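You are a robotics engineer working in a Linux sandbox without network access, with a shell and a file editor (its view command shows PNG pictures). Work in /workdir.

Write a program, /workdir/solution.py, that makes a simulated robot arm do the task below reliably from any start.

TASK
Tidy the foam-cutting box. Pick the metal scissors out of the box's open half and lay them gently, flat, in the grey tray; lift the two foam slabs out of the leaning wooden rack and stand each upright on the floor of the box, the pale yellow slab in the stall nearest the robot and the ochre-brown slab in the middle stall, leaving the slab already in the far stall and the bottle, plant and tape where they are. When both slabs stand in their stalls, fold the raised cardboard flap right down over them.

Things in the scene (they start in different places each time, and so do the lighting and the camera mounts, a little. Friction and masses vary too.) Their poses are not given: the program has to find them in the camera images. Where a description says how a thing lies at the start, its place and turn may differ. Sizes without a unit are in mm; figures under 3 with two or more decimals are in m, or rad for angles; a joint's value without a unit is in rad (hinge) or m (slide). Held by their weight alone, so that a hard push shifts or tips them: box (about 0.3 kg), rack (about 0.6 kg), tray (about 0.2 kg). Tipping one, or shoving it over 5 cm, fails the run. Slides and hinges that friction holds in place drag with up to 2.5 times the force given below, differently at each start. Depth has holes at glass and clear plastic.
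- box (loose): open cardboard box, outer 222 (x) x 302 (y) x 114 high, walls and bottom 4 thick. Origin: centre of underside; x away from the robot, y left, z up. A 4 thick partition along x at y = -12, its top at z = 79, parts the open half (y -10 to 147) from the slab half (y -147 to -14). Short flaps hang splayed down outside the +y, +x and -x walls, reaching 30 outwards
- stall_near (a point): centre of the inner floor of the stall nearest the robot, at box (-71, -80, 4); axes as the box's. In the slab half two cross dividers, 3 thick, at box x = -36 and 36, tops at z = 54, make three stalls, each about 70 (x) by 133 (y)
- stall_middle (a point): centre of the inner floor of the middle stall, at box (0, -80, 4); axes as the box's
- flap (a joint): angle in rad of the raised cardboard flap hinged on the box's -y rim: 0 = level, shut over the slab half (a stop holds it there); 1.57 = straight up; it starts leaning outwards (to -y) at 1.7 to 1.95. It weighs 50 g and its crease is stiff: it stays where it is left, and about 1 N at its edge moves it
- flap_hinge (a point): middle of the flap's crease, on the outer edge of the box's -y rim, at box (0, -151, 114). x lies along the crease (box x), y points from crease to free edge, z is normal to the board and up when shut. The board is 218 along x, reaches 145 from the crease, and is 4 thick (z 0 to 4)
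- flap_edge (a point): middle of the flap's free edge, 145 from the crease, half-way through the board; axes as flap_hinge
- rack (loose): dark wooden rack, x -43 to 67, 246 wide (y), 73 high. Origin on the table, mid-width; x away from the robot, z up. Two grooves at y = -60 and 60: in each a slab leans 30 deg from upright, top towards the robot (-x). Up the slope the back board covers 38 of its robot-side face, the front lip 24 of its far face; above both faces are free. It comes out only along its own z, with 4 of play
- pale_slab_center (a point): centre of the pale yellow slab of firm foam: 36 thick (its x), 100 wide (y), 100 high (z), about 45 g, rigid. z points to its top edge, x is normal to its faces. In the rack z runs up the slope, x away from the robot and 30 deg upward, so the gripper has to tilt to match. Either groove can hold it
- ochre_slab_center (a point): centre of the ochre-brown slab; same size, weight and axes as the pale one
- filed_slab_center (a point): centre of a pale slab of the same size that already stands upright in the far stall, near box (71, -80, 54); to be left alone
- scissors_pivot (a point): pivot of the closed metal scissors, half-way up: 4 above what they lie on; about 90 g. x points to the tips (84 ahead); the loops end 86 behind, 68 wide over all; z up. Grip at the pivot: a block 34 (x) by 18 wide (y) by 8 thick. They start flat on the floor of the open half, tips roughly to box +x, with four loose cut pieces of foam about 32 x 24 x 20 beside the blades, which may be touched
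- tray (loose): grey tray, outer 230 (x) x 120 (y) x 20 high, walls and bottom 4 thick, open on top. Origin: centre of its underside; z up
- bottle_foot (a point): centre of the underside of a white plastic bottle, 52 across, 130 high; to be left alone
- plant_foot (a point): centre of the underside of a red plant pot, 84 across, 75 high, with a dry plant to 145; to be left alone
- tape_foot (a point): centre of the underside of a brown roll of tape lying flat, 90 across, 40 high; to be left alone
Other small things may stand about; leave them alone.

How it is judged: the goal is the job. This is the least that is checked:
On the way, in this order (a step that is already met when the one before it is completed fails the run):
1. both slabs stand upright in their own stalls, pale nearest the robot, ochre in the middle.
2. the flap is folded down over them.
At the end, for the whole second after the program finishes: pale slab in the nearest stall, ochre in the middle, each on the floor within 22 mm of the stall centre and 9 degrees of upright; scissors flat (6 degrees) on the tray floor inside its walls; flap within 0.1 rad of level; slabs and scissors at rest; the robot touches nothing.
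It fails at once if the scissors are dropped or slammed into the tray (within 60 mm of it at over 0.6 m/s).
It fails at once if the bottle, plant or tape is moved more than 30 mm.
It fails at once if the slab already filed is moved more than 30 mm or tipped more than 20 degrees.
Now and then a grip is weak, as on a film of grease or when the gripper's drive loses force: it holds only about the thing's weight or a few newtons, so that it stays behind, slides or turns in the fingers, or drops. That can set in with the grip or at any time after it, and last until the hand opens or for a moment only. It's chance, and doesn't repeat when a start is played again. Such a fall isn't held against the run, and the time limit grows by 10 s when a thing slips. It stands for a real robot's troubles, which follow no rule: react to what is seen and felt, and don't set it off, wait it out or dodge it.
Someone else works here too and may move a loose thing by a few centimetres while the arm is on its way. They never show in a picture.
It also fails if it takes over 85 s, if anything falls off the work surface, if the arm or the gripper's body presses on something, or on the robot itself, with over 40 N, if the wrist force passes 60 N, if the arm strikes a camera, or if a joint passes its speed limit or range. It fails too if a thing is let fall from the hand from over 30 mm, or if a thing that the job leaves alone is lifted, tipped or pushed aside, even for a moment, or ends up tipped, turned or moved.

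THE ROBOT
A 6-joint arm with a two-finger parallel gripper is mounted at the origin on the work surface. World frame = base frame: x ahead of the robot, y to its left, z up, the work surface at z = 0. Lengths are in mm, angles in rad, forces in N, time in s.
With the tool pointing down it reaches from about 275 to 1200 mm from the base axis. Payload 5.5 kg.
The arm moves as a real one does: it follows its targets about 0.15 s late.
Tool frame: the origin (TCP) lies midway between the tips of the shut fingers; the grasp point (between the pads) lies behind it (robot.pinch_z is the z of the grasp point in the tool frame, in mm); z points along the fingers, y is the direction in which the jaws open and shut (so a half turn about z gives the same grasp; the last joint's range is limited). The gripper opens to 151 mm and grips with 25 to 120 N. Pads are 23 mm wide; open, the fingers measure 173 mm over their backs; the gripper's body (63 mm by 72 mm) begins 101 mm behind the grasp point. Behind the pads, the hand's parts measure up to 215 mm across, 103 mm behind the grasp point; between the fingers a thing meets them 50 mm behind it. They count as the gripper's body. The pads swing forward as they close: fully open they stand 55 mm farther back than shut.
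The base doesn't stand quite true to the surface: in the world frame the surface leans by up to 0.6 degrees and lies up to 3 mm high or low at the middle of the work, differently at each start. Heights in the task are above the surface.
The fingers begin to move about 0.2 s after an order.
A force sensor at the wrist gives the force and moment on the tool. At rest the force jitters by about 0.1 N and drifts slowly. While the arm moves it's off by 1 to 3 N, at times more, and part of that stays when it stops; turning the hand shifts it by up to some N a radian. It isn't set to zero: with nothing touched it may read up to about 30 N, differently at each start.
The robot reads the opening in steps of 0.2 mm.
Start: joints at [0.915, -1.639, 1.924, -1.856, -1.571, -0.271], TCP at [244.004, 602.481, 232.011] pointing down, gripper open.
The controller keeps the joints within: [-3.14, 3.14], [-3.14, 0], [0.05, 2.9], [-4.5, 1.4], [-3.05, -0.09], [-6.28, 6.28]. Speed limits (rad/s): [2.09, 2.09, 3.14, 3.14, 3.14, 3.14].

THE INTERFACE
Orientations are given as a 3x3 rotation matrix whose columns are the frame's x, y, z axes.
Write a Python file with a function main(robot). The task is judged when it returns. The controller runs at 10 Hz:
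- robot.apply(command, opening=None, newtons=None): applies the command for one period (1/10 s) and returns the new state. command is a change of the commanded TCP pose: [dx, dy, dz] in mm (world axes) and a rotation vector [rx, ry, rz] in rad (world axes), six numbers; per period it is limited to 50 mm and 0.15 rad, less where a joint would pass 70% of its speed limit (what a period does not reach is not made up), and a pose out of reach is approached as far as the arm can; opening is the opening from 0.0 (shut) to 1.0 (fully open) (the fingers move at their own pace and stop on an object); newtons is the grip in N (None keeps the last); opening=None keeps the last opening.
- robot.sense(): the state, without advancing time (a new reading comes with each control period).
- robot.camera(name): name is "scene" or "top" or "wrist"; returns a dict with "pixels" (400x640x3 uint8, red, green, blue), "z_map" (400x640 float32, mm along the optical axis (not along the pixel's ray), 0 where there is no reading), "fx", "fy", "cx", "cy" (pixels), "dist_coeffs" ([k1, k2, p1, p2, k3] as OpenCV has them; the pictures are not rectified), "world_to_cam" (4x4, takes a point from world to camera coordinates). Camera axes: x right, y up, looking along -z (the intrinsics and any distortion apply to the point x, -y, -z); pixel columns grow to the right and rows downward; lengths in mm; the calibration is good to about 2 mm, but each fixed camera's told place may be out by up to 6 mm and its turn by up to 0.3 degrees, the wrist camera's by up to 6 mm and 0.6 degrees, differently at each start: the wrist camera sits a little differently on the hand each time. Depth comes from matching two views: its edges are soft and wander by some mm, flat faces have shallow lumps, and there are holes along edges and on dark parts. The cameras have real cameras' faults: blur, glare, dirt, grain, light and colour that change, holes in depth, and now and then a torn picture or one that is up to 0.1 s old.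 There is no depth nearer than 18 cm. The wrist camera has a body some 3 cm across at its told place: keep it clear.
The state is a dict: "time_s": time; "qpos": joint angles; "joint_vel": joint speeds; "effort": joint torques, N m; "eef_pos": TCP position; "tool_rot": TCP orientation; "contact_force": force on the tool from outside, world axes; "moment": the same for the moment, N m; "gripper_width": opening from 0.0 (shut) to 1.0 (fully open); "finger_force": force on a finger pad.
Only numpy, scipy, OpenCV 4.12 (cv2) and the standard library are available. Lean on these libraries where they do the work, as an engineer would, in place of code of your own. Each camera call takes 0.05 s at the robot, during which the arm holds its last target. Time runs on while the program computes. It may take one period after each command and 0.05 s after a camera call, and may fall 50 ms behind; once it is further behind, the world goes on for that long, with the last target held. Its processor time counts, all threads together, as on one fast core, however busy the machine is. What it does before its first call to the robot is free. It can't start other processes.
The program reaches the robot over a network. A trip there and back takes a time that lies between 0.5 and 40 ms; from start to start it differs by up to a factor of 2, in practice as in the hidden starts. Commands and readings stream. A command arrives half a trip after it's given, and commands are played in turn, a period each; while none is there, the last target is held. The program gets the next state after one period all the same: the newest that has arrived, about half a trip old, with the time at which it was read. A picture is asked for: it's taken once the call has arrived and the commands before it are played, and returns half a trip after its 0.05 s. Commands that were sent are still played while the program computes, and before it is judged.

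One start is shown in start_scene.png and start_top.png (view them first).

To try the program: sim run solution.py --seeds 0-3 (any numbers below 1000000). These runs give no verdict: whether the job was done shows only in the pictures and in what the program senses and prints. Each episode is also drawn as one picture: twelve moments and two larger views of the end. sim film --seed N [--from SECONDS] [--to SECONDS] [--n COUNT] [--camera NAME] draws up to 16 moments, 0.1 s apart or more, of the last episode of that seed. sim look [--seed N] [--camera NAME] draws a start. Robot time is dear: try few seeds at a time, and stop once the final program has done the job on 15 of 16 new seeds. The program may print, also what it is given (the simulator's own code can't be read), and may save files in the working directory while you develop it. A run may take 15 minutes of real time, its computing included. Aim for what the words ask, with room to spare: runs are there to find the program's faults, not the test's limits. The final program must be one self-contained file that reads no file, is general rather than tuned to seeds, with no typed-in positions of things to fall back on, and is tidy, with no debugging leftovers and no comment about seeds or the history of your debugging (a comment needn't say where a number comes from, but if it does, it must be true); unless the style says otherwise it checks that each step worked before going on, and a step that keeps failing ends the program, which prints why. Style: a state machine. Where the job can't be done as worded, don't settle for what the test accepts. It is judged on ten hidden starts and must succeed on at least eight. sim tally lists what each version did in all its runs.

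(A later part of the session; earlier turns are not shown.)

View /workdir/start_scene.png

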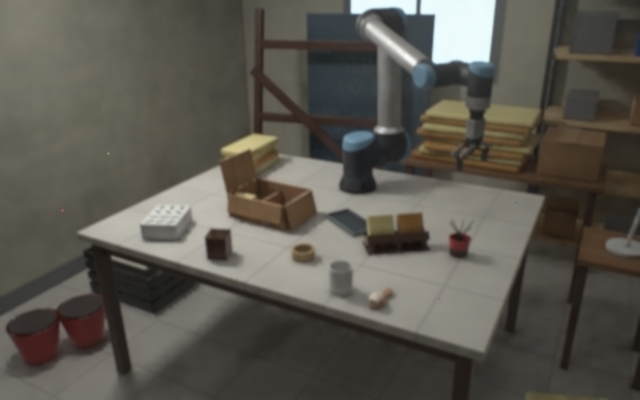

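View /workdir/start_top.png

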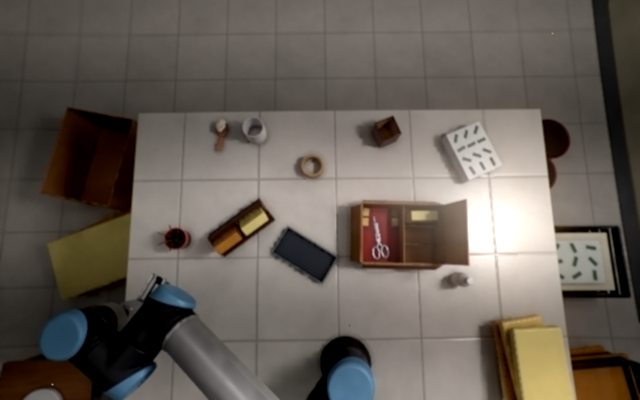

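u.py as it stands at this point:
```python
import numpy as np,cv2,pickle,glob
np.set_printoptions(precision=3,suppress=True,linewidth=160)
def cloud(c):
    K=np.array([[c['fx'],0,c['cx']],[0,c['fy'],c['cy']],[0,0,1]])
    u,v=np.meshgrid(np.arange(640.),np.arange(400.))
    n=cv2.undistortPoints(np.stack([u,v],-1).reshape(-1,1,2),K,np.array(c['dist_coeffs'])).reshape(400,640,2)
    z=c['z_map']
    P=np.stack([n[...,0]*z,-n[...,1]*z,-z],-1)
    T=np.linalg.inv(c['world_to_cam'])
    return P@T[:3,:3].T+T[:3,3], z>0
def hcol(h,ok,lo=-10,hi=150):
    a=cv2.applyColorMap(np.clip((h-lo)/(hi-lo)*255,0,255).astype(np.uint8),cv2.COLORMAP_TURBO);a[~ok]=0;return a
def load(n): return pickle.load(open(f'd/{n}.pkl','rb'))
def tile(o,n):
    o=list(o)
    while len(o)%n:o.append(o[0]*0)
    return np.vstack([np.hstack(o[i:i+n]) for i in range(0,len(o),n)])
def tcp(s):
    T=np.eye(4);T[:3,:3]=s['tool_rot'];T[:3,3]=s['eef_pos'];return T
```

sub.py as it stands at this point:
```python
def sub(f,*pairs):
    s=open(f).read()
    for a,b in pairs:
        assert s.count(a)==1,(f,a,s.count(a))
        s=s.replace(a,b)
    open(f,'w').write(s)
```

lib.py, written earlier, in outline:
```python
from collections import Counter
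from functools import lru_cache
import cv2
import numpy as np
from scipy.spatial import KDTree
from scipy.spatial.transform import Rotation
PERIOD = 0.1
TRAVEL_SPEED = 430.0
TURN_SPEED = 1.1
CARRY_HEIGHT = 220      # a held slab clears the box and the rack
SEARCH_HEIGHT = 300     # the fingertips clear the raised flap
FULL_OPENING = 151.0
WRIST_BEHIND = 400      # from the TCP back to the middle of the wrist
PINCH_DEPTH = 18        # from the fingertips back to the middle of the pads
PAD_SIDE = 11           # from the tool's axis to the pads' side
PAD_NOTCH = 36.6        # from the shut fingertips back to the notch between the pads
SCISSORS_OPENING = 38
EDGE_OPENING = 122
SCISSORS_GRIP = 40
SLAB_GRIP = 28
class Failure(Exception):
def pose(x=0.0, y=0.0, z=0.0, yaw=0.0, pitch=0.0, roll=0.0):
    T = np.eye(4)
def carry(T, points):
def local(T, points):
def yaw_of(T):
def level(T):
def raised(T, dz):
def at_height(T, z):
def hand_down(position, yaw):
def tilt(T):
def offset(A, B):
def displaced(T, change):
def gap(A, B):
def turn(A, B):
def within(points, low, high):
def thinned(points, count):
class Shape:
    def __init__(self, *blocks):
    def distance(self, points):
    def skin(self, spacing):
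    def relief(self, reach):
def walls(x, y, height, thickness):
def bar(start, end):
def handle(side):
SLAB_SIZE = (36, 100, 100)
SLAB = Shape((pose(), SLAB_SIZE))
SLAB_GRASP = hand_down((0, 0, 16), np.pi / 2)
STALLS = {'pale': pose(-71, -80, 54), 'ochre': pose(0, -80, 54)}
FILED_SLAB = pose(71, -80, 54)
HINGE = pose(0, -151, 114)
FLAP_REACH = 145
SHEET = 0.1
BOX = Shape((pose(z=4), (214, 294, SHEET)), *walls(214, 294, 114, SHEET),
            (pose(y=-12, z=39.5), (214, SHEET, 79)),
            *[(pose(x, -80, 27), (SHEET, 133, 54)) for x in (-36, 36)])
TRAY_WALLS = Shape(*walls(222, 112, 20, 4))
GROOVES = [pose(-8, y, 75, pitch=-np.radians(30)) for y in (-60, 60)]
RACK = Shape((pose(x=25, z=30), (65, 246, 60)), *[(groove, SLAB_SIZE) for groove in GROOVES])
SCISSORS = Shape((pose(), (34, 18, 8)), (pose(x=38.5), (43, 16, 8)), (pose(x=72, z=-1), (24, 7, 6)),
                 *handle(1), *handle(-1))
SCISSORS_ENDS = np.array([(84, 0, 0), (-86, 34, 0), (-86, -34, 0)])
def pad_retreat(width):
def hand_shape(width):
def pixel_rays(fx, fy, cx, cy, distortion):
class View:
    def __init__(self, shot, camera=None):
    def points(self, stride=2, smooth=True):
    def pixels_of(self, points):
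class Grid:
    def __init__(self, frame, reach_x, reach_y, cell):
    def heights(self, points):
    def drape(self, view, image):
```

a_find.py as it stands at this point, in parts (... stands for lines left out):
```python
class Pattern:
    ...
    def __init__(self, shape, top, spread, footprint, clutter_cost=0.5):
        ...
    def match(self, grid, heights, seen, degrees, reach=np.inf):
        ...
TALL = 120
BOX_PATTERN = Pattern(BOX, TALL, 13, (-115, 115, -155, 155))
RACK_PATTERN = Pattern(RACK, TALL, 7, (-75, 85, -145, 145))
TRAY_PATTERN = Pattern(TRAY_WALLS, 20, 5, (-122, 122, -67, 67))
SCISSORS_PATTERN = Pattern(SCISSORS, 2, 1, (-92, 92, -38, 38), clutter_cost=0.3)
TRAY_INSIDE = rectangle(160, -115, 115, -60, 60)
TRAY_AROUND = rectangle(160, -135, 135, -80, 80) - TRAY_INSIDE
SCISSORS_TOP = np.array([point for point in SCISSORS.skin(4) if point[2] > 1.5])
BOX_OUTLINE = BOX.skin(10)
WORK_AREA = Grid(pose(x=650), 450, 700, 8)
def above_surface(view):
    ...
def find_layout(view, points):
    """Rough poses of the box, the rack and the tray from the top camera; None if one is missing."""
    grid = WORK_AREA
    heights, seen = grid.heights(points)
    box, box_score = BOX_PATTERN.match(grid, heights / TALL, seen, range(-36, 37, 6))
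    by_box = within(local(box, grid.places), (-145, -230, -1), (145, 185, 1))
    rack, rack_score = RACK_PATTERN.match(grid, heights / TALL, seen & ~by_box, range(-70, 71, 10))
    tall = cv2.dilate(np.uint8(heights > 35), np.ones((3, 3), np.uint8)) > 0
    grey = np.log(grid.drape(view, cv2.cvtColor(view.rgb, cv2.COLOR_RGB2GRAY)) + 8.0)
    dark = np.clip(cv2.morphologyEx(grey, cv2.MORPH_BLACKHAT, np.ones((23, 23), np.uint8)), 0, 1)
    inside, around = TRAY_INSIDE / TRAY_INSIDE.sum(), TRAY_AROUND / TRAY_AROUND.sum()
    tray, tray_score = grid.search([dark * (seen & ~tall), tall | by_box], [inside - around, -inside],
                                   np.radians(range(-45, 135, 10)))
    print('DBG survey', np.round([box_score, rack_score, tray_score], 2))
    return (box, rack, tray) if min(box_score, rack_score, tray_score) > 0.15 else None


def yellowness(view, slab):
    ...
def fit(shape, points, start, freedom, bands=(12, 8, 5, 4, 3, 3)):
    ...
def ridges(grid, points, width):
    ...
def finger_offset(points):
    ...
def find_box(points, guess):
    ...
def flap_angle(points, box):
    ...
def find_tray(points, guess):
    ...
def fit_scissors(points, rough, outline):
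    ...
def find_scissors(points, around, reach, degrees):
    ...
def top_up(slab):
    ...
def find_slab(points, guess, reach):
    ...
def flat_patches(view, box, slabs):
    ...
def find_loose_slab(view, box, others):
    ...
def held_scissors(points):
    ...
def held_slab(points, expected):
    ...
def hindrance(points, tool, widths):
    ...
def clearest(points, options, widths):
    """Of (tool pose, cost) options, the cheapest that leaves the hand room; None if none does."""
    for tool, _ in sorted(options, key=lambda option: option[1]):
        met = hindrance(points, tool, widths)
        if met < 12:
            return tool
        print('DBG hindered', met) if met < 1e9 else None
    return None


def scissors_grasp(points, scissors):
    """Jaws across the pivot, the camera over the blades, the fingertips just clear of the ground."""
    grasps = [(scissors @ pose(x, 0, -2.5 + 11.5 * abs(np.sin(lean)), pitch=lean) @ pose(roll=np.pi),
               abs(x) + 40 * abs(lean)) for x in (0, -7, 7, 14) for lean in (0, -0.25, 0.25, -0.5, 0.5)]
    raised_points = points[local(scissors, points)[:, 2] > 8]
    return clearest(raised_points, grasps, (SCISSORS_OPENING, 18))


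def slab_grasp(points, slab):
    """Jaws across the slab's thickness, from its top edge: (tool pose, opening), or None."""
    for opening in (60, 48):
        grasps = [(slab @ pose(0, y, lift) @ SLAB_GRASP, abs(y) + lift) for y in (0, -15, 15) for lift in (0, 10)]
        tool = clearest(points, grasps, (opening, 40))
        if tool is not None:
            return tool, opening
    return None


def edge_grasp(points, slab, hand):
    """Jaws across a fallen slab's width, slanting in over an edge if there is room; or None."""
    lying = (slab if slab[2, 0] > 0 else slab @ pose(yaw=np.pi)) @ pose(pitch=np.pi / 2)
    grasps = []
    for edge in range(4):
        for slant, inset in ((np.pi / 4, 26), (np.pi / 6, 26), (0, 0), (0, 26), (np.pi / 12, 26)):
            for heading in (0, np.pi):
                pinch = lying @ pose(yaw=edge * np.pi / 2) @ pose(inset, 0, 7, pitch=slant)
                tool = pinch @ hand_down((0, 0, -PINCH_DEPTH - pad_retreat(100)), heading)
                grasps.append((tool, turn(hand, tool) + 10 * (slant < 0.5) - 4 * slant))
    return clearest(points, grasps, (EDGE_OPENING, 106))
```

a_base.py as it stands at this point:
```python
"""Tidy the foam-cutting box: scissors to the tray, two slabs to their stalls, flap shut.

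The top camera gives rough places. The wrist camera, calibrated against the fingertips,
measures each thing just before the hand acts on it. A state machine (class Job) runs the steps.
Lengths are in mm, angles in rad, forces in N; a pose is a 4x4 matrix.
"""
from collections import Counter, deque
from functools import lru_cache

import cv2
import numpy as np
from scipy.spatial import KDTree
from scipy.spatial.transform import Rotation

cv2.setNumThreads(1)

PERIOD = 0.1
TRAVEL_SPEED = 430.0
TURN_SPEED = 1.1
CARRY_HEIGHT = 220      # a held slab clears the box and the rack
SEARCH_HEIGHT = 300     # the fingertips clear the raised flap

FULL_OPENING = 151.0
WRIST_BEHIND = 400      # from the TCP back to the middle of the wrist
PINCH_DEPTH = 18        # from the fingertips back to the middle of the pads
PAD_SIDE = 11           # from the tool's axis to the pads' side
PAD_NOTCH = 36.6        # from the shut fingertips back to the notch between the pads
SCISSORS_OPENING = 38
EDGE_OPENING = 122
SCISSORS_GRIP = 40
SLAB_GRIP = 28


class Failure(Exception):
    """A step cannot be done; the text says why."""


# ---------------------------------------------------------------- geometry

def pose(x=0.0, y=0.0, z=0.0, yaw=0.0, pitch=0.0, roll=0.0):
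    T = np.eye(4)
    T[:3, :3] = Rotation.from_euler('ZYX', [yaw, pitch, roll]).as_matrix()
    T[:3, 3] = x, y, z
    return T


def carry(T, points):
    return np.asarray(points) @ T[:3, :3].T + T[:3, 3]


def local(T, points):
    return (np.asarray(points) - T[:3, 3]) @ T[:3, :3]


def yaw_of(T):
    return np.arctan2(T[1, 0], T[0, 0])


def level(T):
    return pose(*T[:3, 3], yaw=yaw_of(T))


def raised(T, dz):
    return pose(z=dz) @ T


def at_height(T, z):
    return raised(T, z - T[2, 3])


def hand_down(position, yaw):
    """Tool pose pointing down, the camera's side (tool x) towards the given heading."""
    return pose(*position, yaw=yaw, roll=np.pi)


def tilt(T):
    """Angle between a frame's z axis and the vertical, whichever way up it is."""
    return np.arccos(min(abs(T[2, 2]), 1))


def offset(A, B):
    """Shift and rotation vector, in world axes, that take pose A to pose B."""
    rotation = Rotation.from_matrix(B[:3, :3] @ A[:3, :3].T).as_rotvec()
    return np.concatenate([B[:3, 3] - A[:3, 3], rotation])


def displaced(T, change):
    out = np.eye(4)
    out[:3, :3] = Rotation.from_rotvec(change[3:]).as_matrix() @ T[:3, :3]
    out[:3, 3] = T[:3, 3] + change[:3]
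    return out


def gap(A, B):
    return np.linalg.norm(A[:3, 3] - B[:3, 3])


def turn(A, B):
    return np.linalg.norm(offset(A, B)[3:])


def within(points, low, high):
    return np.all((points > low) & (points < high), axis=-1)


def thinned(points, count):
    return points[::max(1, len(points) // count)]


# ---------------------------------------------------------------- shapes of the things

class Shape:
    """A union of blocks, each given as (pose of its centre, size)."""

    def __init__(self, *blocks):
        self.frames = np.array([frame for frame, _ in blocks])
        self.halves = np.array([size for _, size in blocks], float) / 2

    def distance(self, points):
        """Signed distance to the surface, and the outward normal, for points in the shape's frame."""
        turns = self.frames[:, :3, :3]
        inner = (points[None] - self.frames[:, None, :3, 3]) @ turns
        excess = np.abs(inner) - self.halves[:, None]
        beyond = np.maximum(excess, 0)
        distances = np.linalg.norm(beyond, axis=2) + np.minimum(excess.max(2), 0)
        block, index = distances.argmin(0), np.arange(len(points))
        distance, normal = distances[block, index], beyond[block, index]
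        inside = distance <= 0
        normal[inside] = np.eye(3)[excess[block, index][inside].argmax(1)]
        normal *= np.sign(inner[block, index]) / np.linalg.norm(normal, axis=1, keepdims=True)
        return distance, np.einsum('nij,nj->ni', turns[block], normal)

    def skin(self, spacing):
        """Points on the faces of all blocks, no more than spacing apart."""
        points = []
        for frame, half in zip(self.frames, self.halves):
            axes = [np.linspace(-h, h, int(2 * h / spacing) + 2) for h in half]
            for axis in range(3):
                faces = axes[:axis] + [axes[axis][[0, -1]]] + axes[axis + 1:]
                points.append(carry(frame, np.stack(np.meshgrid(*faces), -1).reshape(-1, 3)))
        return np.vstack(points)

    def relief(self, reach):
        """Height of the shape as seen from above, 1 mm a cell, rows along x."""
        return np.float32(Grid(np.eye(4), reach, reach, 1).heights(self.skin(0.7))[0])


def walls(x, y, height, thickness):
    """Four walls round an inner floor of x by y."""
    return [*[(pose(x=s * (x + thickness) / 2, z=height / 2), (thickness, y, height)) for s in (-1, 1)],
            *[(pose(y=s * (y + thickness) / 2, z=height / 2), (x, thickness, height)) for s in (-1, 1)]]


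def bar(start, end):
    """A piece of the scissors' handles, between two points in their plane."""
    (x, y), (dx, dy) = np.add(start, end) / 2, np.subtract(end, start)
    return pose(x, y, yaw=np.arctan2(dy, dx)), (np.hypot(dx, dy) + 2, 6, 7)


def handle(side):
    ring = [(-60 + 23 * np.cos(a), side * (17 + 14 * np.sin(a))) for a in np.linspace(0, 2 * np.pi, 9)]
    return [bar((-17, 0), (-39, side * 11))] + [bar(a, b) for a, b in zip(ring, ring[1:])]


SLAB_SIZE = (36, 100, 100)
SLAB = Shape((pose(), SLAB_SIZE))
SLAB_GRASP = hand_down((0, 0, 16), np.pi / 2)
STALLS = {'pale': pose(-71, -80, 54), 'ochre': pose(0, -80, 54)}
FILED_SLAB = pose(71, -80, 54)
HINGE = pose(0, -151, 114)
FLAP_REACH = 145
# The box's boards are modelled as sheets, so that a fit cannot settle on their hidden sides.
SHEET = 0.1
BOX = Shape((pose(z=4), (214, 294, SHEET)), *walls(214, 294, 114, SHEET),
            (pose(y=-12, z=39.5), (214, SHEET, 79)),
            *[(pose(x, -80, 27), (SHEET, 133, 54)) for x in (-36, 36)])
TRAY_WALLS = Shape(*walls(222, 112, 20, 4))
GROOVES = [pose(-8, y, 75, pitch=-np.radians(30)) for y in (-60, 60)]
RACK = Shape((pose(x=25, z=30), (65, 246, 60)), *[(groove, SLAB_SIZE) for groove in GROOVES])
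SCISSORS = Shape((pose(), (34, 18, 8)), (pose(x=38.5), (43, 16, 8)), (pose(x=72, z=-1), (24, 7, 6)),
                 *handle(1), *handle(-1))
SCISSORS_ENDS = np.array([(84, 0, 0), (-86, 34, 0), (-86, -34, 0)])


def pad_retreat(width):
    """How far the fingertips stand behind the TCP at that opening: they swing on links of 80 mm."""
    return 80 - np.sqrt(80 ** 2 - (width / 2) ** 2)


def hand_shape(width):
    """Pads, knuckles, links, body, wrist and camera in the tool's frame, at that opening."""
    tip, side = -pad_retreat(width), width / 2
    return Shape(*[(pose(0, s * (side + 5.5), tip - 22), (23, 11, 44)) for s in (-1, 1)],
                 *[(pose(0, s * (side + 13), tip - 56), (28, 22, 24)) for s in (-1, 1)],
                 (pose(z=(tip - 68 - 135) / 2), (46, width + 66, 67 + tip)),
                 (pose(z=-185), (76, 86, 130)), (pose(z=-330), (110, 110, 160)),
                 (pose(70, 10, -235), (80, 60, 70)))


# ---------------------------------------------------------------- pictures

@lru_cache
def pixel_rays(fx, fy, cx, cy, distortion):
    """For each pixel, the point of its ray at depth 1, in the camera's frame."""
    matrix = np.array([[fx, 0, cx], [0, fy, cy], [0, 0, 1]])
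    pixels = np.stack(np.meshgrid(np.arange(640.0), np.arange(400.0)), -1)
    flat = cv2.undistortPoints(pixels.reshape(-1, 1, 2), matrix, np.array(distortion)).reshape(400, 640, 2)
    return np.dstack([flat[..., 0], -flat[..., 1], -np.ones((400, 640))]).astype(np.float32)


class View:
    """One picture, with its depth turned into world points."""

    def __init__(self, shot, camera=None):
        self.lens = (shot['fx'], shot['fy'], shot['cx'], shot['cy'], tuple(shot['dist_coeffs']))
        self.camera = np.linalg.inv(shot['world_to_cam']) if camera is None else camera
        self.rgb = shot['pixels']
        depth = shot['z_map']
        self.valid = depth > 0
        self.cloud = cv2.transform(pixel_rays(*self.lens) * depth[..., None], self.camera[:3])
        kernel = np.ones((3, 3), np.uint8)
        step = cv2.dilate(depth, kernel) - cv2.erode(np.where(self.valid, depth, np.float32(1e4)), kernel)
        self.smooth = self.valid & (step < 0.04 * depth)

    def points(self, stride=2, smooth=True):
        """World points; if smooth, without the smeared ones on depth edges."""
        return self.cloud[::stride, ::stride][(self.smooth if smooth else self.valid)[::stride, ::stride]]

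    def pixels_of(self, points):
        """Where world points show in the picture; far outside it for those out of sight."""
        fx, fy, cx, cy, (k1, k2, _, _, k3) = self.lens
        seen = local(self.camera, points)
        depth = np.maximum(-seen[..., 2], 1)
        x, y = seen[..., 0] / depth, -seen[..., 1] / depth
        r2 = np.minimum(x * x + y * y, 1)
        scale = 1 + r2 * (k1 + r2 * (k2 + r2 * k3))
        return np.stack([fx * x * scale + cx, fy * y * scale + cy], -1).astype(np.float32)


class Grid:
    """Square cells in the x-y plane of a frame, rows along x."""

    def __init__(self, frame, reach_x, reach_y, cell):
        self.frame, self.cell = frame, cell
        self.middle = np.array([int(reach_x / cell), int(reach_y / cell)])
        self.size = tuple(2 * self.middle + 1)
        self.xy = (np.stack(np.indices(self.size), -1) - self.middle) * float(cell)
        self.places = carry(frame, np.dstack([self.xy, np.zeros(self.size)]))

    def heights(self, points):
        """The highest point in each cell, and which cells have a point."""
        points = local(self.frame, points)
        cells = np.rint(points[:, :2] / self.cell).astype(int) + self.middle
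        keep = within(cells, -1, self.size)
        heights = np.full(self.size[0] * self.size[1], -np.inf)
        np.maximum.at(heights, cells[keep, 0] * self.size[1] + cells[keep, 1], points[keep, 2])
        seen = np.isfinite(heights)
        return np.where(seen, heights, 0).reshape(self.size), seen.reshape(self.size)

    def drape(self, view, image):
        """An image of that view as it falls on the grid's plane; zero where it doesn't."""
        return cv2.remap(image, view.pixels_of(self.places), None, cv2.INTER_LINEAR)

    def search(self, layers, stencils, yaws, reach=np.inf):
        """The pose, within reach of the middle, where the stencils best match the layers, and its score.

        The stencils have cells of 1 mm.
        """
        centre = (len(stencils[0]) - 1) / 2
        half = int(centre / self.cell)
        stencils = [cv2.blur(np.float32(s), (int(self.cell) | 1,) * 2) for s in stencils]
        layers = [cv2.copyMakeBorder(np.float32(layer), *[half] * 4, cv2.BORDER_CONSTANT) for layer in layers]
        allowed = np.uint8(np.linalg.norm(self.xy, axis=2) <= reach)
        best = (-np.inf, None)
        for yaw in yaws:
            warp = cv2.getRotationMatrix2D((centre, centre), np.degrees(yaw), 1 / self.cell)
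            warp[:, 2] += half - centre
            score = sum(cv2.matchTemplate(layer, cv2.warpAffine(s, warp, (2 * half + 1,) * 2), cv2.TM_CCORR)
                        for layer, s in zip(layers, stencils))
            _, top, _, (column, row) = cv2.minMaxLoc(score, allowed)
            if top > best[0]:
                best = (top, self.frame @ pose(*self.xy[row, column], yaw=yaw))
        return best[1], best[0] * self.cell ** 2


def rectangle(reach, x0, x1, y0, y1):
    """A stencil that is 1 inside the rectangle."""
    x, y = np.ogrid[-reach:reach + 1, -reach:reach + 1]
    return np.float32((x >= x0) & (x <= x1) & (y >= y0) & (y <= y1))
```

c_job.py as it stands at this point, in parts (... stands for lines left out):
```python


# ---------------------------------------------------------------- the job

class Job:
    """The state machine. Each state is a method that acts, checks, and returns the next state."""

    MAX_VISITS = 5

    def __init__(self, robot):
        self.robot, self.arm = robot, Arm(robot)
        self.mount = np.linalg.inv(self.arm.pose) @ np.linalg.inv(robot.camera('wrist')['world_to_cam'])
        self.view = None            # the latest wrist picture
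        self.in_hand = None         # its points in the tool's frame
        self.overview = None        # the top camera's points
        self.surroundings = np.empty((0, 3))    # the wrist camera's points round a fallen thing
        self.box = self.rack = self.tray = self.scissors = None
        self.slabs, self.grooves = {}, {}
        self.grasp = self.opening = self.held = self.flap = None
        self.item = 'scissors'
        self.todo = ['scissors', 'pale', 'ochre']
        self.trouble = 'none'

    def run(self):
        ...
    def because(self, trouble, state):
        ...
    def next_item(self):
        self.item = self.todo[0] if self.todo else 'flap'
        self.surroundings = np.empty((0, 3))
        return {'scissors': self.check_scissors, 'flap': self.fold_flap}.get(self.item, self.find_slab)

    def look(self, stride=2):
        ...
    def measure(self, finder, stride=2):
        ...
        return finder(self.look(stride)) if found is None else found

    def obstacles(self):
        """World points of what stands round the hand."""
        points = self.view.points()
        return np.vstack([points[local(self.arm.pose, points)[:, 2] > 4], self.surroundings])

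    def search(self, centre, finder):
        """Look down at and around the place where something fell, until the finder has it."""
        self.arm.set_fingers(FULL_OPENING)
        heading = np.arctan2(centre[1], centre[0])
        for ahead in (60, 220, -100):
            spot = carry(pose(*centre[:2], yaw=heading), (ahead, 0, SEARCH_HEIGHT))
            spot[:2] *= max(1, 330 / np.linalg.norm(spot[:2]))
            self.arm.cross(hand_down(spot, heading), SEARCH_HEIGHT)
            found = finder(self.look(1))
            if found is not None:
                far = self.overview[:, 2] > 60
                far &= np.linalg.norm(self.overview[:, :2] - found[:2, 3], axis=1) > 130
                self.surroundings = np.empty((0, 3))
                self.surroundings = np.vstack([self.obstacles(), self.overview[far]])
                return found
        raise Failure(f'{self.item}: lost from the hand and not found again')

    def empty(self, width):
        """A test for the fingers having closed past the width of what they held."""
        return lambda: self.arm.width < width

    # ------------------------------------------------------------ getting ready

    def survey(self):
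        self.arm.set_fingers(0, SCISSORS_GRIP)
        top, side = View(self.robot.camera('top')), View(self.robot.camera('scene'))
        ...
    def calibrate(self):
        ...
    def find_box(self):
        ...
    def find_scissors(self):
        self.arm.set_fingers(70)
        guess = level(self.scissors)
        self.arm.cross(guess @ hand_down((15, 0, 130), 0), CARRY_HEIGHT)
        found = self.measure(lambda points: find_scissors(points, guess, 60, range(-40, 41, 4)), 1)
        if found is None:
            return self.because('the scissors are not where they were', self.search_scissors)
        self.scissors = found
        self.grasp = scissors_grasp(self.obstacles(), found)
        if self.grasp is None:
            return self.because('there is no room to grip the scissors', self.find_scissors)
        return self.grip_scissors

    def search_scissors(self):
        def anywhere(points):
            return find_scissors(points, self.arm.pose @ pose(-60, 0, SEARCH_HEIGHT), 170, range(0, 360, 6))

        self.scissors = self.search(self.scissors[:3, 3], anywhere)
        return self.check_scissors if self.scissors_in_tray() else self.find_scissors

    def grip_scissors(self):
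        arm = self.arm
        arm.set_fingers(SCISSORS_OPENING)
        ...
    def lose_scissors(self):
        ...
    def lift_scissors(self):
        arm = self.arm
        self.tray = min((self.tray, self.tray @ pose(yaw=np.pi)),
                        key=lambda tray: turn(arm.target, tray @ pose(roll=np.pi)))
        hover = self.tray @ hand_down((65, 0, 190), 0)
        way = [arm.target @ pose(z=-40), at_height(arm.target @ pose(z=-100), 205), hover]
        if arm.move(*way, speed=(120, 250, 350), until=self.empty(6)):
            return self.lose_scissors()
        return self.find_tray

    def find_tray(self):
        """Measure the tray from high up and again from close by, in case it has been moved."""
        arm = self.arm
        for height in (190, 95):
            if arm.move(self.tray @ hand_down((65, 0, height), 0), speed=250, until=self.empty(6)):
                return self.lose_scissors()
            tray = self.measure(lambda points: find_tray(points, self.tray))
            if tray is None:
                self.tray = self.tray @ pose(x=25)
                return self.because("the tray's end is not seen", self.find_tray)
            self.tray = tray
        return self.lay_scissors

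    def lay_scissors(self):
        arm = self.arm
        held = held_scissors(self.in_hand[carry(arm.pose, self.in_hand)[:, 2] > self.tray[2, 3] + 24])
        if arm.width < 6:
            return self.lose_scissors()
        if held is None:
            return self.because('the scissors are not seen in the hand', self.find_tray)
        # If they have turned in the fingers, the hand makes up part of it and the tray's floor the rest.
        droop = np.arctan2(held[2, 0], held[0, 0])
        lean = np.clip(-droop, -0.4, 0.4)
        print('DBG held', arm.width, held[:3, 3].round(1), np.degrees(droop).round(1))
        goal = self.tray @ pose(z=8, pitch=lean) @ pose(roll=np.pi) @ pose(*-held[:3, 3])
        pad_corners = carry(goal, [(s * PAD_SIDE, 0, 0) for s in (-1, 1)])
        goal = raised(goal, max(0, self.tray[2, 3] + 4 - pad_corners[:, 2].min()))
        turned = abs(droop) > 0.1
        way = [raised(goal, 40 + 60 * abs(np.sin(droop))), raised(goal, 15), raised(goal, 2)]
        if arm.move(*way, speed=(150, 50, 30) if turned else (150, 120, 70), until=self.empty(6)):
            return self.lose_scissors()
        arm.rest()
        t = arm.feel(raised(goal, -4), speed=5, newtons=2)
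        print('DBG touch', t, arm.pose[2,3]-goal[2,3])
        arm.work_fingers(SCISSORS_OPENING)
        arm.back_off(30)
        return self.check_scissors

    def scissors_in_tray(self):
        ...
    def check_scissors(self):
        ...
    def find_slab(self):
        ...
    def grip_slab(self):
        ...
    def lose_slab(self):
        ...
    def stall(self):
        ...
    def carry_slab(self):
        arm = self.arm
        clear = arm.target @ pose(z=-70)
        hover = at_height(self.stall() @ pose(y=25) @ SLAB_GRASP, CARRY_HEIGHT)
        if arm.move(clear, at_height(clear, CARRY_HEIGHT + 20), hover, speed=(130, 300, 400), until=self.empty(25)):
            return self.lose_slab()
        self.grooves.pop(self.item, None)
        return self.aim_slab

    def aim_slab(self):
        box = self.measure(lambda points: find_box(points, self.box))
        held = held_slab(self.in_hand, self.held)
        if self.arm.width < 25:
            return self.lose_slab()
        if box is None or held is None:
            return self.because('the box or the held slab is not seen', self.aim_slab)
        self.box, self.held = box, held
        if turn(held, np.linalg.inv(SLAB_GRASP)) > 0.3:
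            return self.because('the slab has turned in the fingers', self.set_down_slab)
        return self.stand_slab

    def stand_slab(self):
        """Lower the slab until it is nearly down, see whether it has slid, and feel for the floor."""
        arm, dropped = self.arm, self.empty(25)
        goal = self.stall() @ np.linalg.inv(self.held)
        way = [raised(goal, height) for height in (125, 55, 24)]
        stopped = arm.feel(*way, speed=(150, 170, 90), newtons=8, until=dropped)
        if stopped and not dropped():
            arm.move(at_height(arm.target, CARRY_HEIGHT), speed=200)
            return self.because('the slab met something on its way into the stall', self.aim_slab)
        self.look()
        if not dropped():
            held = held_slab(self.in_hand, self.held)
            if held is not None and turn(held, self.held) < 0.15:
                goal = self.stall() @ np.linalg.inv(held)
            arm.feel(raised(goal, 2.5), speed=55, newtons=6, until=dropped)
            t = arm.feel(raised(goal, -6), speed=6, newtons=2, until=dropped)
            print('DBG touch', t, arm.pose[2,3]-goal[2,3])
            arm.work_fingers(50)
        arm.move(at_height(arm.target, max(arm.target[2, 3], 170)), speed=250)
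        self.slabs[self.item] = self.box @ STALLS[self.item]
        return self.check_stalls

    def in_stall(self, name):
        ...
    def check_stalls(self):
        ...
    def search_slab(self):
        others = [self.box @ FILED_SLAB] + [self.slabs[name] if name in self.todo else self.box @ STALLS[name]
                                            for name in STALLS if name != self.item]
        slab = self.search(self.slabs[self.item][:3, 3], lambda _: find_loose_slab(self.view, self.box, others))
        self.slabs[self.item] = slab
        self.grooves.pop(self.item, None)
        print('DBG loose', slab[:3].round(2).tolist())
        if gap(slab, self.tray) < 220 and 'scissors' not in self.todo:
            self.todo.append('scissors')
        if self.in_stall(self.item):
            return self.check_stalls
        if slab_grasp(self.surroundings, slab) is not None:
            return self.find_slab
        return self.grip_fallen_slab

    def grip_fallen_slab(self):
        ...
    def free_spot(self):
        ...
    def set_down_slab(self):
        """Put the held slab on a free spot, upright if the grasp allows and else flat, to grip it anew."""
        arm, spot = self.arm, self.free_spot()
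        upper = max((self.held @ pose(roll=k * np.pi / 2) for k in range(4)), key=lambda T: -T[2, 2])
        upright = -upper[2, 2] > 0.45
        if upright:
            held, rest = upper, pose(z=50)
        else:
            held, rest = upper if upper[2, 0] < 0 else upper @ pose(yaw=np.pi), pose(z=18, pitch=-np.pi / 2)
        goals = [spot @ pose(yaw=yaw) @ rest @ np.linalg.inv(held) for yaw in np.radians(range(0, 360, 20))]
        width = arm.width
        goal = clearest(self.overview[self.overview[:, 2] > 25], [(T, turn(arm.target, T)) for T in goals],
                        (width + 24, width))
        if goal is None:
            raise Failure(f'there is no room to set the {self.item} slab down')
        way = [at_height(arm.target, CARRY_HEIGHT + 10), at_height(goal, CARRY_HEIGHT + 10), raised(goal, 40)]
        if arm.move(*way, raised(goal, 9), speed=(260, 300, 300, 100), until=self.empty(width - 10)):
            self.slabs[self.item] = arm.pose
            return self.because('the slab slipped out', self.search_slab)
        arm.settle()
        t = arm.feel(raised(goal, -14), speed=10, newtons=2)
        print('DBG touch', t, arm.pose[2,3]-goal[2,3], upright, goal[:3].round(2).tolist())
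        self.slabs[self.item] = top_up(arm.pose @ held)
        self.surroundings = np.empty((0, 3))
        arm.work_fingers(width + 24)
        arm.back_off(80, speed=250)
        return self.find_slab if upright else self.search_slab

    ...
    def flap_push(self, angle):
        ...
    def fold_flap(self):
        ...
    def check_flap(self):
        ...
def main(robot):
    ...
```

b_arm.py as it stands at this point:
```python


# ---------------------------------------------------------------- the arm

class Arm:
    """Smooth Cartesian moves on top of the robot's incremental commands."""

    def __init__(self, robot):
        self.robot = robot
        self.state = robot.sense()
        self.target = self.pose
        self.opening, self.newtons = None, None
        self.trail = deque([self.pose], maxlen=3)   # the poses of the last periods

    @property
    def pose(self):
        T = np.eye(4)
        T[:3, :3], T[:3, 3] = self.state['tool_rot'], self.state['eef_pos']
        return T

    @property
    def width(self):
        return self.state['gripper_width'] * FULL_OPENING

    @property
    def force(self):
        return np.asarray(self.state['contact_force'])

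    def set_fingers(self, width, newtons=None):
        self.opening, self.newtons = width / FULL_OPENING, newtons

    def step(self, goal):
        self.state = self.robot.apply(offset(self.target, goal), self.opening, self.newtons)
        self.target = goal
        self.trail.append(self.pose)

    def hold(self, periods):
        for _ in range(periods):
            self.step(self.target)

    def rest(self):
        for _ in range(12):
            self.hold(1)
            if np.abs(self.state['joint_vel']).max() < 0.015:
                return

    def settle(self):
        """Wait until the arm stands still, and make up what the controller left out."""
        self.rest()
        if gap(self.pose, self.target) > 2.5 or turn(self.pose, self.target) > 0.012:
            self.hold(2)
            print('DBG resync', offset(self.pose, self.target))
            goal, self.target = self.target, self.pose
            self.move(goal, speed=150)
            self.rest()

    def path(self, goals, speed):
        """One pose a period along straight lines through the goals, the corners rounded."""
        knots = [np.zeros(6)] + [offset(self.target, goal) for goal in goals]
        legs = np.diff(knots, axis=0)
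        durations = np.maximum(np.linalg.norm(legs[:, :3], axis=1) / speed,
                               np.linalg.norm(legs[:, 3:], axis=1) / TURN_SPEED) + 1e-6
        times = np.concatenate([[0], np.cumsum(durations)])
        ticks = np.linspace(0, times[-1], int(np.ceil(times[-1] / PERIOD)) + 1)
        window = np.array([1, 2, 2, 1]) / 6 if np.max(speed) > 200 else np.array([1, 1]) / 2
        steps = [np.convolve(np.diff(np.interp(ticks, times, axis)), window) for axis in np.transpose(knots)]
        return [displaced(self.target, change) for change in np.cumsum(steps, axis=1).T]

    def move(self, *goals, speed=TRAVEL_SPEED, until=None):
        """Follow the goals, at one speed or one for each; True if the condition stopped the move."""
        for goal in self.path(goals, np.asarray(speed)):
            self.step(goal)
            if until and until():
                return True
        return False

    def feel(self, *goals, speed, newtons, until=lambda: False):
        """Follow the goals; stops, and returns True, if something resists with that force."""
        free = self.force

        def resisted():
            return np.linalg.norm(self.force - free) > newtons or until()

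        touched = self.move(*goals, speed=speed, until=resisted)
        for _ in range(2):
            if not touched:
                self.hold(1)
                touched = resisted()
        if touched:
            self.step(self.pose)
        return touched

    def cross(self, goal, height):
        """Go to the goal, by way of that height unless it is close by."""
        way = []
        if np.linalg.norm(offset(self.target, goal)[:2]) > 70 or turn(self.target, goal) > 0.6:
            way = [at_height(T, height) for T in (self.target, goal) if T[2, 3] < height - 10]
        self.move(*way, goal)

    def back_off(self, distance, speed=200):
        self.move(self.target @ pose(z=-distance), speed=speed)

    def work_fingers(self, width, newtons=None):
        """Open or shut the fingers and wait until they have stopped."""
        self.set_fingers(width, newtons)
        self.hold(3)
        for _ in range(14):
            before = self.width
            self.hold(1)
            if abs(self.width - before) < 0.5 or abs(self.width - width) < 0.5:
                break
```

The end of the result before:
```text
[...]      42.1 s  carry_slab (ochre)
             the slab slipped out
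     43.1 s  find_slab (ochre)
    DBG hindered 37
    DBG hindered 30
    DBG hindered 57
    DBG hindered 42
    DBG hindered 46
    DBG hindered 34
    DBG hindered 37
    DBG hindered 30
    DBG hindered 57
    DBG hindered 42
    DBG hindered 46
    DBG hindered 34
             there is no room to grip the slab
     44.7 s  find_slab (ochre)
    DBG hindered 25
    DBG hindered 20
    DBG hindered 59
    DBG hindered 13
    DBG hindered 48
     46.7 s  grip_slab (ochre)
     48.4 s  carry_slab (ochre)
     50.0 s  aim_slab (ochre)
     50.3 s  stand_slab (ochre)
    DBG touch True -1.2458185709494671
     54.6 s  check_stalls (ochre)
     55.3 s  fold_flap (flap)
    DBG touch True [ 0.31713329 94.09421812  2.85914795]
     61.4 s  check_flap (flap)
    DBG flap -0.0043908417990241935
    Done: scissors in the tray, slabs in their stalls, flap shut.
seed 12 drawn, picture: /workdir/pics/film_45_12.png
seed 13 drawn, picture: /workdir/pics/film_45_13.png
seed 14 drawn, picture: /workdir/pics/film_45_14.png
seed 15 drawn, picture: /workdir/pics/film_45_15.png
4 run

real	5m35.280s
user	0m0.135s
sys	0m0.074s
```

```bash
cd /workdir; python3 -c "
from u import *
for n,a,b in (('d_12',6.1,7.2),('d_12',20.9,22),('d_15',41.7,43),('d_14',6.0,7.1),('b_5',31,34)):
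  sh,st=load(n);print(n)
  for S,c,_ in st:
    if a<S['time_s']<b: print(round(S['time_s'],1),S['eef_pos'].round(),round(S['gripper_width']*151,1),round(S['finger_force'],1),S['contact_force'].round(1))
sh,st=load('d_15');o=[]
for n,c,S in sh:
    if S and 36<S['time_s']<47: P,ok=cloud(c);o+=[c['pixels'][...,::-1]]
cv2.imwrite('m.png',cv2.resize(tile(o,3),None,fx=.8,fy=.8))
"
```

View /workdir/m.png

```text
d_12
6.2 [589. -91.   8.] 38.0 0.0 [ 2.   6.1 -1.1]
6.3 [589. -91.   8.] 24.9 0.0 [ 1.9  6.  -1.2]
6.4 [590. -91.   9.] 14.5 39.8 [-1.3  7.4  8.9]
6.5 [590. -91.   9.] 14.5 39.9 [-1.   7.2  9.5]
6.6 [590. -91.   9.] 14.5 40.2 [ 2.8  5.3 -1.3]
6.7 [589. -91.  10.] 17.8 2.3 [ 1.8  5.5 -1.5]
6.8 [589. -91.  14.] 17.6 0.6 [ 1.9  6.2 -2. ]
6.9 [589. -91.  22.] 0.2 0.0 [ 2.   6.6 -2.3]
7.0 [589. -91.  33.] 0.0 0.0 [ 2.4  6.6 -0.6]
7.1 [589. -91.  42.] 0.0 0.0 [ 2.8  5.9 -2.2]
7.2 [589. -90.  54.] -0.0 0.0 [ 0.8  5.8 -1.8]
d_12
21.0 [495. 232.  21.] 38.0 0.0 [ 1.6  5.7 -1.6]
21.1 [495. 232.  21.] 24.9 0.0 [ 1.6  5.8 -1.6]
21.2 [495. 232.  22.] 14.5 41.7 [0.9 5.4 1.8]
21.3 [495. 232.  22.] 14.5 41.7 [0.9 5.5 1.5]
21.4 [495. 232.  22.] 14.5 41.5 [ 1.6  6.  -0.4]
21.5 [494. 232.  23.] 17.8 3.2 [ 2.3  5.5 -2.4]
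21.6 [493. 232.  27.] 17.8 2.2 [ 1.4  4.8 -2.9]
21.7 [490. 232.  34.] 0.5 0.0 [ 1.6  4.5 -2.2]
21.8 [486. 233.  43.] 0.0 0.0 [ 0.4  5.2 -0.4]
21.9 [485. 233.  53.] 0.0 0.0 [ 1.4  5.7 -3.2]
22.0 [484. 233.  68.] 0.0 0.0 [ 1.5  6.9 -2.1]
d_15
41.7 [548. -91.  67.] 60.0 0.0 [-1.  -0.8  2.1]
41.8 [548. -91.  67.] 60.0 0.0 [-1.  -0.9  2.2]
41.9 [548. -91.  67.] 47.0 0.0 [-1.  -0.8  2.1]
42.0 [548. -91.  67.] 35.4 28.1 [-1.1 -0.7  3.6]
42.1 [548. -91.  67.] 35.4 28.2 [-1.  -0.9  3.9]
42.2 [548. -91.  67.] 35.6 21.3 [-1.3 -1.   1.4]
42.3 [548. -90.  68.] 36.1 1.9 [-0.6 -0.6  0.9]
42.4 [548. -90.  73.] 36.1 1.6 [-1.3 -1.   0.8]
42.5 [548. -90.  81.] 36.1 1.3 [-1.2 -0.8  1.3]
42.6 [548. -90.  92.] 36.1 1.3 [-1.2 -0.8  1.6]
42.7 [548. -90. 105.] 24.2 0.0 [-1.2 -0.9  1.7]
42.8 [548. -90. 117.] 0.9 0.0 [-0.9 -0.5  1.7]
42.9 [548. -90. 126.] 0.0 0.0 [-0.8 -0.9  1.9]
d_14
6.1 [ 490. -164.    7.] 24.9 0.0 [ 3.   2.  -1.3]
6.2 [ 490. -165.    7.] 14.5 39.8 [-0.5  4.6  9.8]
6.3 [ 490. -165.    7.] 14.5 39.8 [-0.5  4.2 10.3]
6.4 [ 490. -165.    7.] 14.5 40.2 [3.4 2.2 1. ]
6.5 [ 489. -164.    8.] 14.2 40.4 [ 2.7  2.2 -2.9]
6.6 [ 489. -164.   13.] 14.2 40.4 [ 2.2  2.1 -2.7]
6.7 [ 489. -164.   21.] 14.2 40.4 [ 2.7  3.  -2.6]
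6.8 [ 489. -164.   32.] 14.2 40.4 [ 3.1  1.7 -4.1]
6.9 [ 489. -164.   48.] 14.2 40.4 [ 2.3  2.2 -4.2]
7.0 [ 489. -164.   67.] 14.2 40.4 [ 1.4  2.8 -2.8]
b_5
31.0 [508. 281.  95.] 60.0 0.0 [ 0.3 -5.7 -1.5]
31.1 [508. 281.  95.] 47.0 0.0 [ 0.3 -5.5 -1.6]
31.2 [508. 281.  95.] 35.4 28.3 [ 0.1 -6.  -2.6]
31.3 [508. 281.  95.] 35.4 28.3 [-0.1 -5.7 -1.2]
31.4 [508. 281.  95.] 35.4 28.4 [ 0.3 -5.5 -2.4]
31.5 [507. 281.  97.] 35.8 4.3 [ 0.3 -5.8 -2.5]
31.6 [505. 280. 101.] 34.9 34.1 [ 0.5 -5.6 -2.7]
31.7 [501. 278. 108.] 34.9 34.1 [ 0.7 -6.1 -3.4]
31.8 [496. 276. 118.] 34.9 34.1 [ 0.2 -5.6 -2.2]
31.9 [490. 274. 129.] 34.9 34.1 [ 0.1 -5.5 -2. ]
32.0 [484. 272. 141.] 34.9 34.1 [ 0.2 -6.1 -2.4]
32.1 [480. 271. 156.] 34.9 34.1 [-1.  -5.3 -3.9]
32.2 [477. 269. 177.] 34.9 34.1 [ 0.9 -4.4 -3.1]
32.3 [477. 266. 199.] 34.9 34.1 [ 0.4 -2.6 -1.2]
32.4 [479. 255. 219.] 34.9 34.1 [-1.  -4.2 -1.3]
32.5 [484. 233. 231.] 34.9 34.1 [-0.4 -3.7 -0.4]
32.6 [491. 202. 235.] 34.9 34.1 [ 1.  -4.2 -0.5]
32.7 [500. 166. 235.] 34.9 34.1 [-0.8 -4.5 -2.8]
32.8 [508. 129. 234.] 34.9 34.2 [ 1.5 -4.7 -2. ]
32.9 [517.  91. 233.] 34.9 34.2 [ 0.2 -5.5 -2.7]
33.0 [526.  53. 232.] 34.9 34.2 [ 0.6 -4.9 -1.6]
33.1 [534.  15. 230.] 34.9 34.2 [ 0.6 -6.  -2.2]
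33.2 [543. -24. 229.] 34.9 34.2 [-0.1 -5.5 -1.3]
33.3 [551. -62. 228.] 34.9 34.2 [ 0.8 -5.3 -1.5]
33.4 [ 560. -100.  226.] 34.9 34.2 [-1.3 -6.8 -0.8]
33.5 [ 569. -138.  225.] 34.9 34.2 [-0.6 -6.  -1. ]
33.6 [ 577. -176.  224.] 34.9 34.2 [ 1.9 -6.  -1.3]
33.7 [ 585. -209.  222.] 34.9 34.2 [ 2.7 -7.6 -1.3]
33.8 [ 590. -233.  221.] 34.9 34.2 [ 1.6 -9.2 -1.4]
33.9 [ 593. -246.  220.] 34.9 34.2 [ 1.2 -7.1 -1.5]
```

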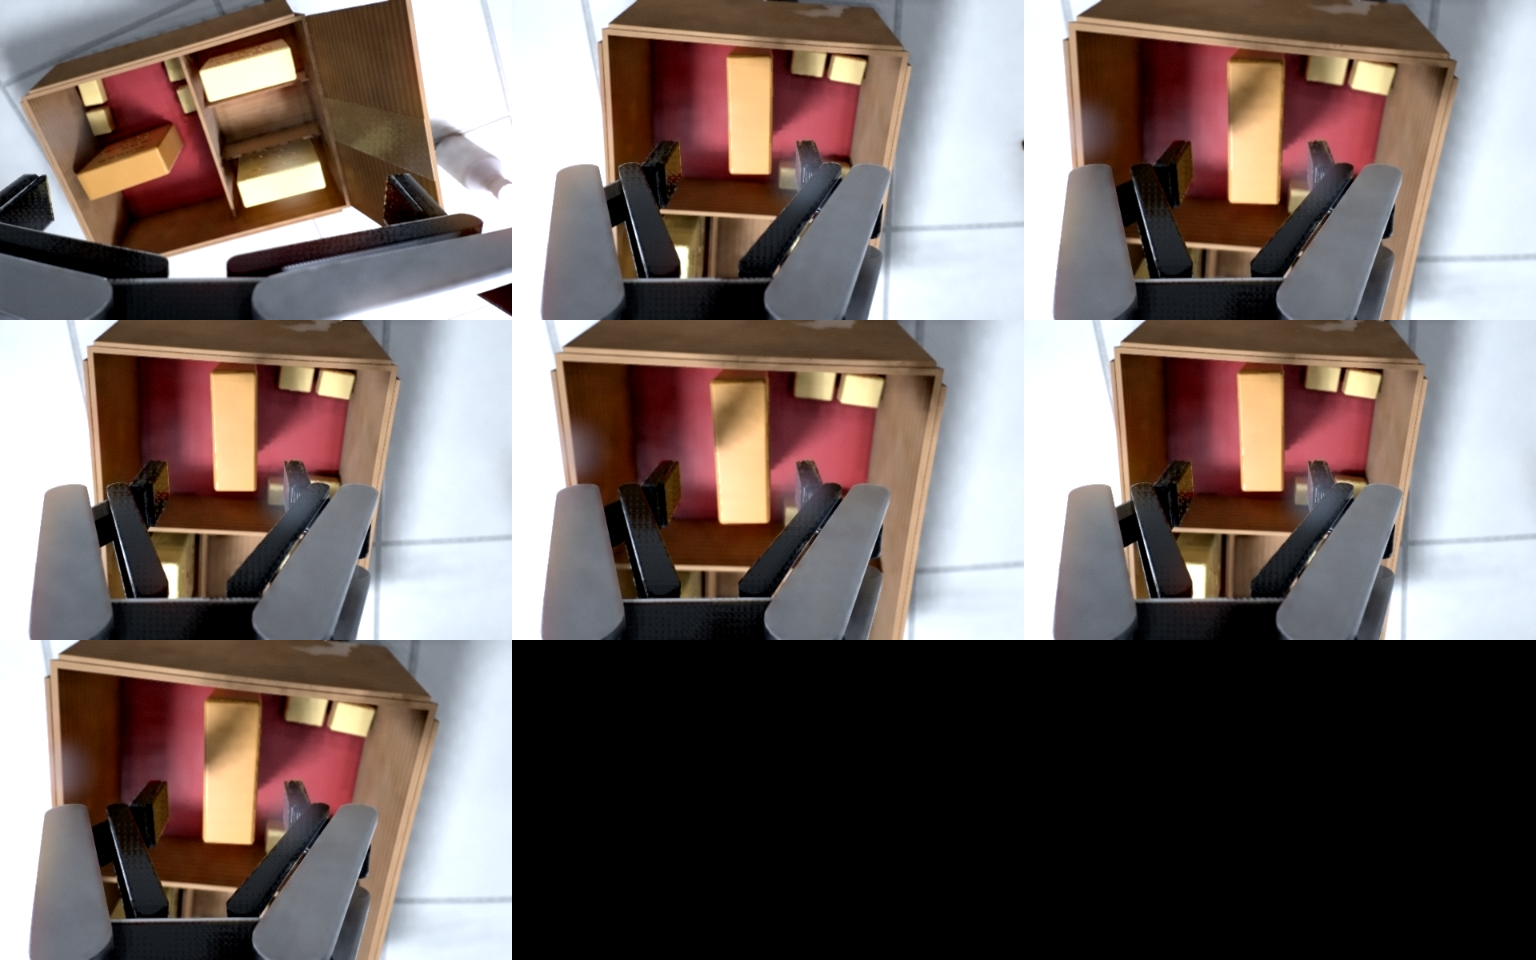

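```bash
cd /workdir; python3 - <<'E'
from sub import sub
sub('a_find.py',
('''def scissors_grasp(''','''def apart_from(points, thing, half_size):
    return points[~within(local(thing, points), np.negative(half_size), half_size)]


def scissors_grasp('''),
('''    for opening in (60, 48):''','''    points = apart_from(points, slab, SLAB_ROOM)
    for opening in (60, 48):'''),
("return clearest(points, grasps, (EDGE_OPENING, 106))","return clearest(apart_from(points, slab, SLAB_ROOM), grasps, (EDGE_OPENING, 106))"),
("        met = hindrance(points, tool, widths)\n        if met < 12:\n            return tool\n        print('DBG hindered', met) if met < 1e9 else None\n","        if hindrance(points, tool, widths) < 12:\n            return tool\n"),
("tray_score) > 0.15","tray_score) > 0.12"),
)
sub('a_base.py',("SLAB = Shape(","SLAB_ROOM = (24, 57, 57)        # half sizes of a block that surely holds a slab's points\nSLAB = Shape("),
("SCISSORS_ENDS =","SCISSORS_ROOM = (95, 42, 8)\nSCISSORS_ENDS ="))
s=open('c_job.py').read()
for n in ('box','scissors','tray','slab'):
    s=s.replace(f'self.find_{n}',f'self.locate_{n}').replace(f'def find_{n}(',f'def locate_{n}(')
s=s.replace('self.empty(6)','self.scissors_gone').replace('self.empty(25)','self.slab_gone')
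open('c_job.py','w').write(s)
sub('c_job.py',
("MAX_VISITS = 5","MAX_VISITS = 6"),
("def search(self, centre, finder):","def search(self, centre, finder, half_size):"),
('''                self.surroundings = np.empty((0, 3))
                self.surroundings = np.vstack([self.obstacles(), self.overview[far]])
''','''                self.surroundings = np.vstack([apart_from(self.obstacles(), found, half_size), self.overview[far]])
'''),
('''        self.arm.set_fingers(FULL_OPENING)
''','''        self.arm.set_fingers(FULL_OPENING)
        self.surroundings = np.empty((0, 3))
'''),
("self.search(self.scissors[:3, 3], anywhere)","self.search(self.scissors[:3, 3], anywhere, SCISSORS_ROOM)"),
("""        slab = self.search(self.slabs[self.item][:3, 3], lambda _: find_loose_slab(self.view, self.box, others))""",
"""        slab = self.search(self.slabs[self.item][:3, 3],
                           lambda _: find_loose_slab(self.view, self.box, others), SLAB_ROOM)"""),
('''    def empty(self, width):
        """A test for the fingers having closed past the width of what they held."""
        return lambda: self.arm.width < width
''','''    def scissors_gone(self):
        return self.arm.width < 6

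    def slab_gone(self):
        return self.arm.width < 25

    def carry_off(self, way, speed, gone):
        """Carry the gripped thing along the way: 'arrived', 'lost', or 'put back' if the grip felt weak."""
        arm = self.arm

        def weak_at_lift_off():
            return arm.weak_periods >= 2 and gap(arm.pose, self.grasp) < 25

        if not arm.move(*way, speed=speed, until=lambda: gone() or weak_at_lift_off()):
            return 'arrived'
        if not gone():
            arm.step(arm.pose)
            arm.rest()
        if not gone():
            arm.feel(self.grasp @ pose(z=-2), speed=40, newtons=5, until=gone)
        if gone():
            return 'lost'
        arm.work_fingers(self.opening)
        arm.back_off(60)
        return 'put back'
'''),
('''        if arm.move(*way, speed=(120, 250, 350), until=self.scissors_gone):
            return self.lose_scissors()
        return self.locate_tray''','''        outcome = self.carry_off(way, (120, 250, 350), self.scissors_gone)
        if outcome == 'put back':
            return self.because('the grip on the scissors was weak', self.locate_scissors)
        return self.lose_scissors() if outcome == 'lost' else self.locate_tray'''),
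("        self.grasp = scissors_grasp(self.obstacles(), found)","        self.grasp, self.opening = scissors_grasp(self.obstacles(), found), SCISSORS_OPENING"),
('''        if arm.move(clear, at_height(clear, CARRY_HEIGHT + 20), hover, speed=(130, 300, 400), until=self.slab_gone):
            return self.lose_slab()
''','''        outcome = self.carry_off([clear, at_height(clear, CARRY_HEIGHT + 20), hover], (130, 300, 400), self.slab_gone)
        if outcome == 'put back':
            return self.because('the grip on the slab was weak', self.locate_slab)
        if outcome == 'lost':
            return self.lose_slab()
'''),
("        if arm.width < 6:\n","        if self.scissors_gone():\n"),
("        if self.arm.width < 25:\n","        if self.slab_gone():\n"),
("until=self.empty(width - 10)","until=lambda: arm.width < width - 10"),
)
sub('b_arm.py',
("        self.trail = deque","        self.weak_periods = 0                       # for how long the pads have hardly pressed\n        self.trail = deque"),
("        self.trail.append(self.pose)\n","        self.trail.append(self.pose)\n        self.weak_periods = self.weak_periods + 1 if self.state['finger_force'] < 8 else 0\n"))
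E
cat a_base.py a_find.py > lib.py
cat > t7.py <<'E'
from u import *
from lib import *
for i in range(16):
    v=View(load(f'top{i}')[1]);p=above_surface(v);g=WORK_AREA;h,seen=g.heights(p)
    b,s=BOX_PATTERN.match(g,h/TALL,seen,range(-36,37,6))
    # best elsewhere
    L=[seen,np.clip(h/TALL,0,1)*seen,(np.clip(h/TALL,0,1)*seen)**2];best=0
    import lib
    xy=g.xy.copy();g.xy=np.where((np.linalg.norm(g.places[...,:2]-b[:2,3],axis=2)<40)[...,None],1e6,xy)
    b2,s2=BOX_PATTERN.match(g,h/TALL,seen,range(-36,37,6),1e5);g.xy=xy
    print(i,round(s,2),round(s2,2),b[:2,3],b2[:2,3])
E
python3 t7.py
```

```text
0 0.48 -0.09 [ 514. -192.] [1098. -696.]
1 0.54 -0.05 [ 546. -208.] [1098.  696.]
2 0.53 -0.07 [ 594. -152.] [202. 696.]
3 0.6 -0.09 [ 610. -160.] [1098.  696.]
4 0.57 -0.05 [ 522. -248.] [1098. -696.]
5 0.51 -0.05 [ 594. -176.] [1098. -696.]
6 0.33 -0.04 [ 554. -152.] [1098.  696.]
7 0.67 -0.08 [ 594. -152.] [1098. -696.]
8 0.35 -0.06 [514. -56.] [1098. -696.]
9 0.55 -0.01 [ 578. -112.] [1098. -688.]
10 0.6 -0.08 [ 594. -192.] [1098. -696.]
11 0.47 -0.03 [ 498. -200.] [1098. -696.]
12 0.64 -0.07 [ 570. -160.] [1098.  696.]
13 0.44 -0.11 [698. -24.] [1098.  696.]
14 0.5 -0.06 [ 482. -232.] [1098. -696.]
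15 0.57 -0.07 [ 538. -176.] [1098. -696.]
```

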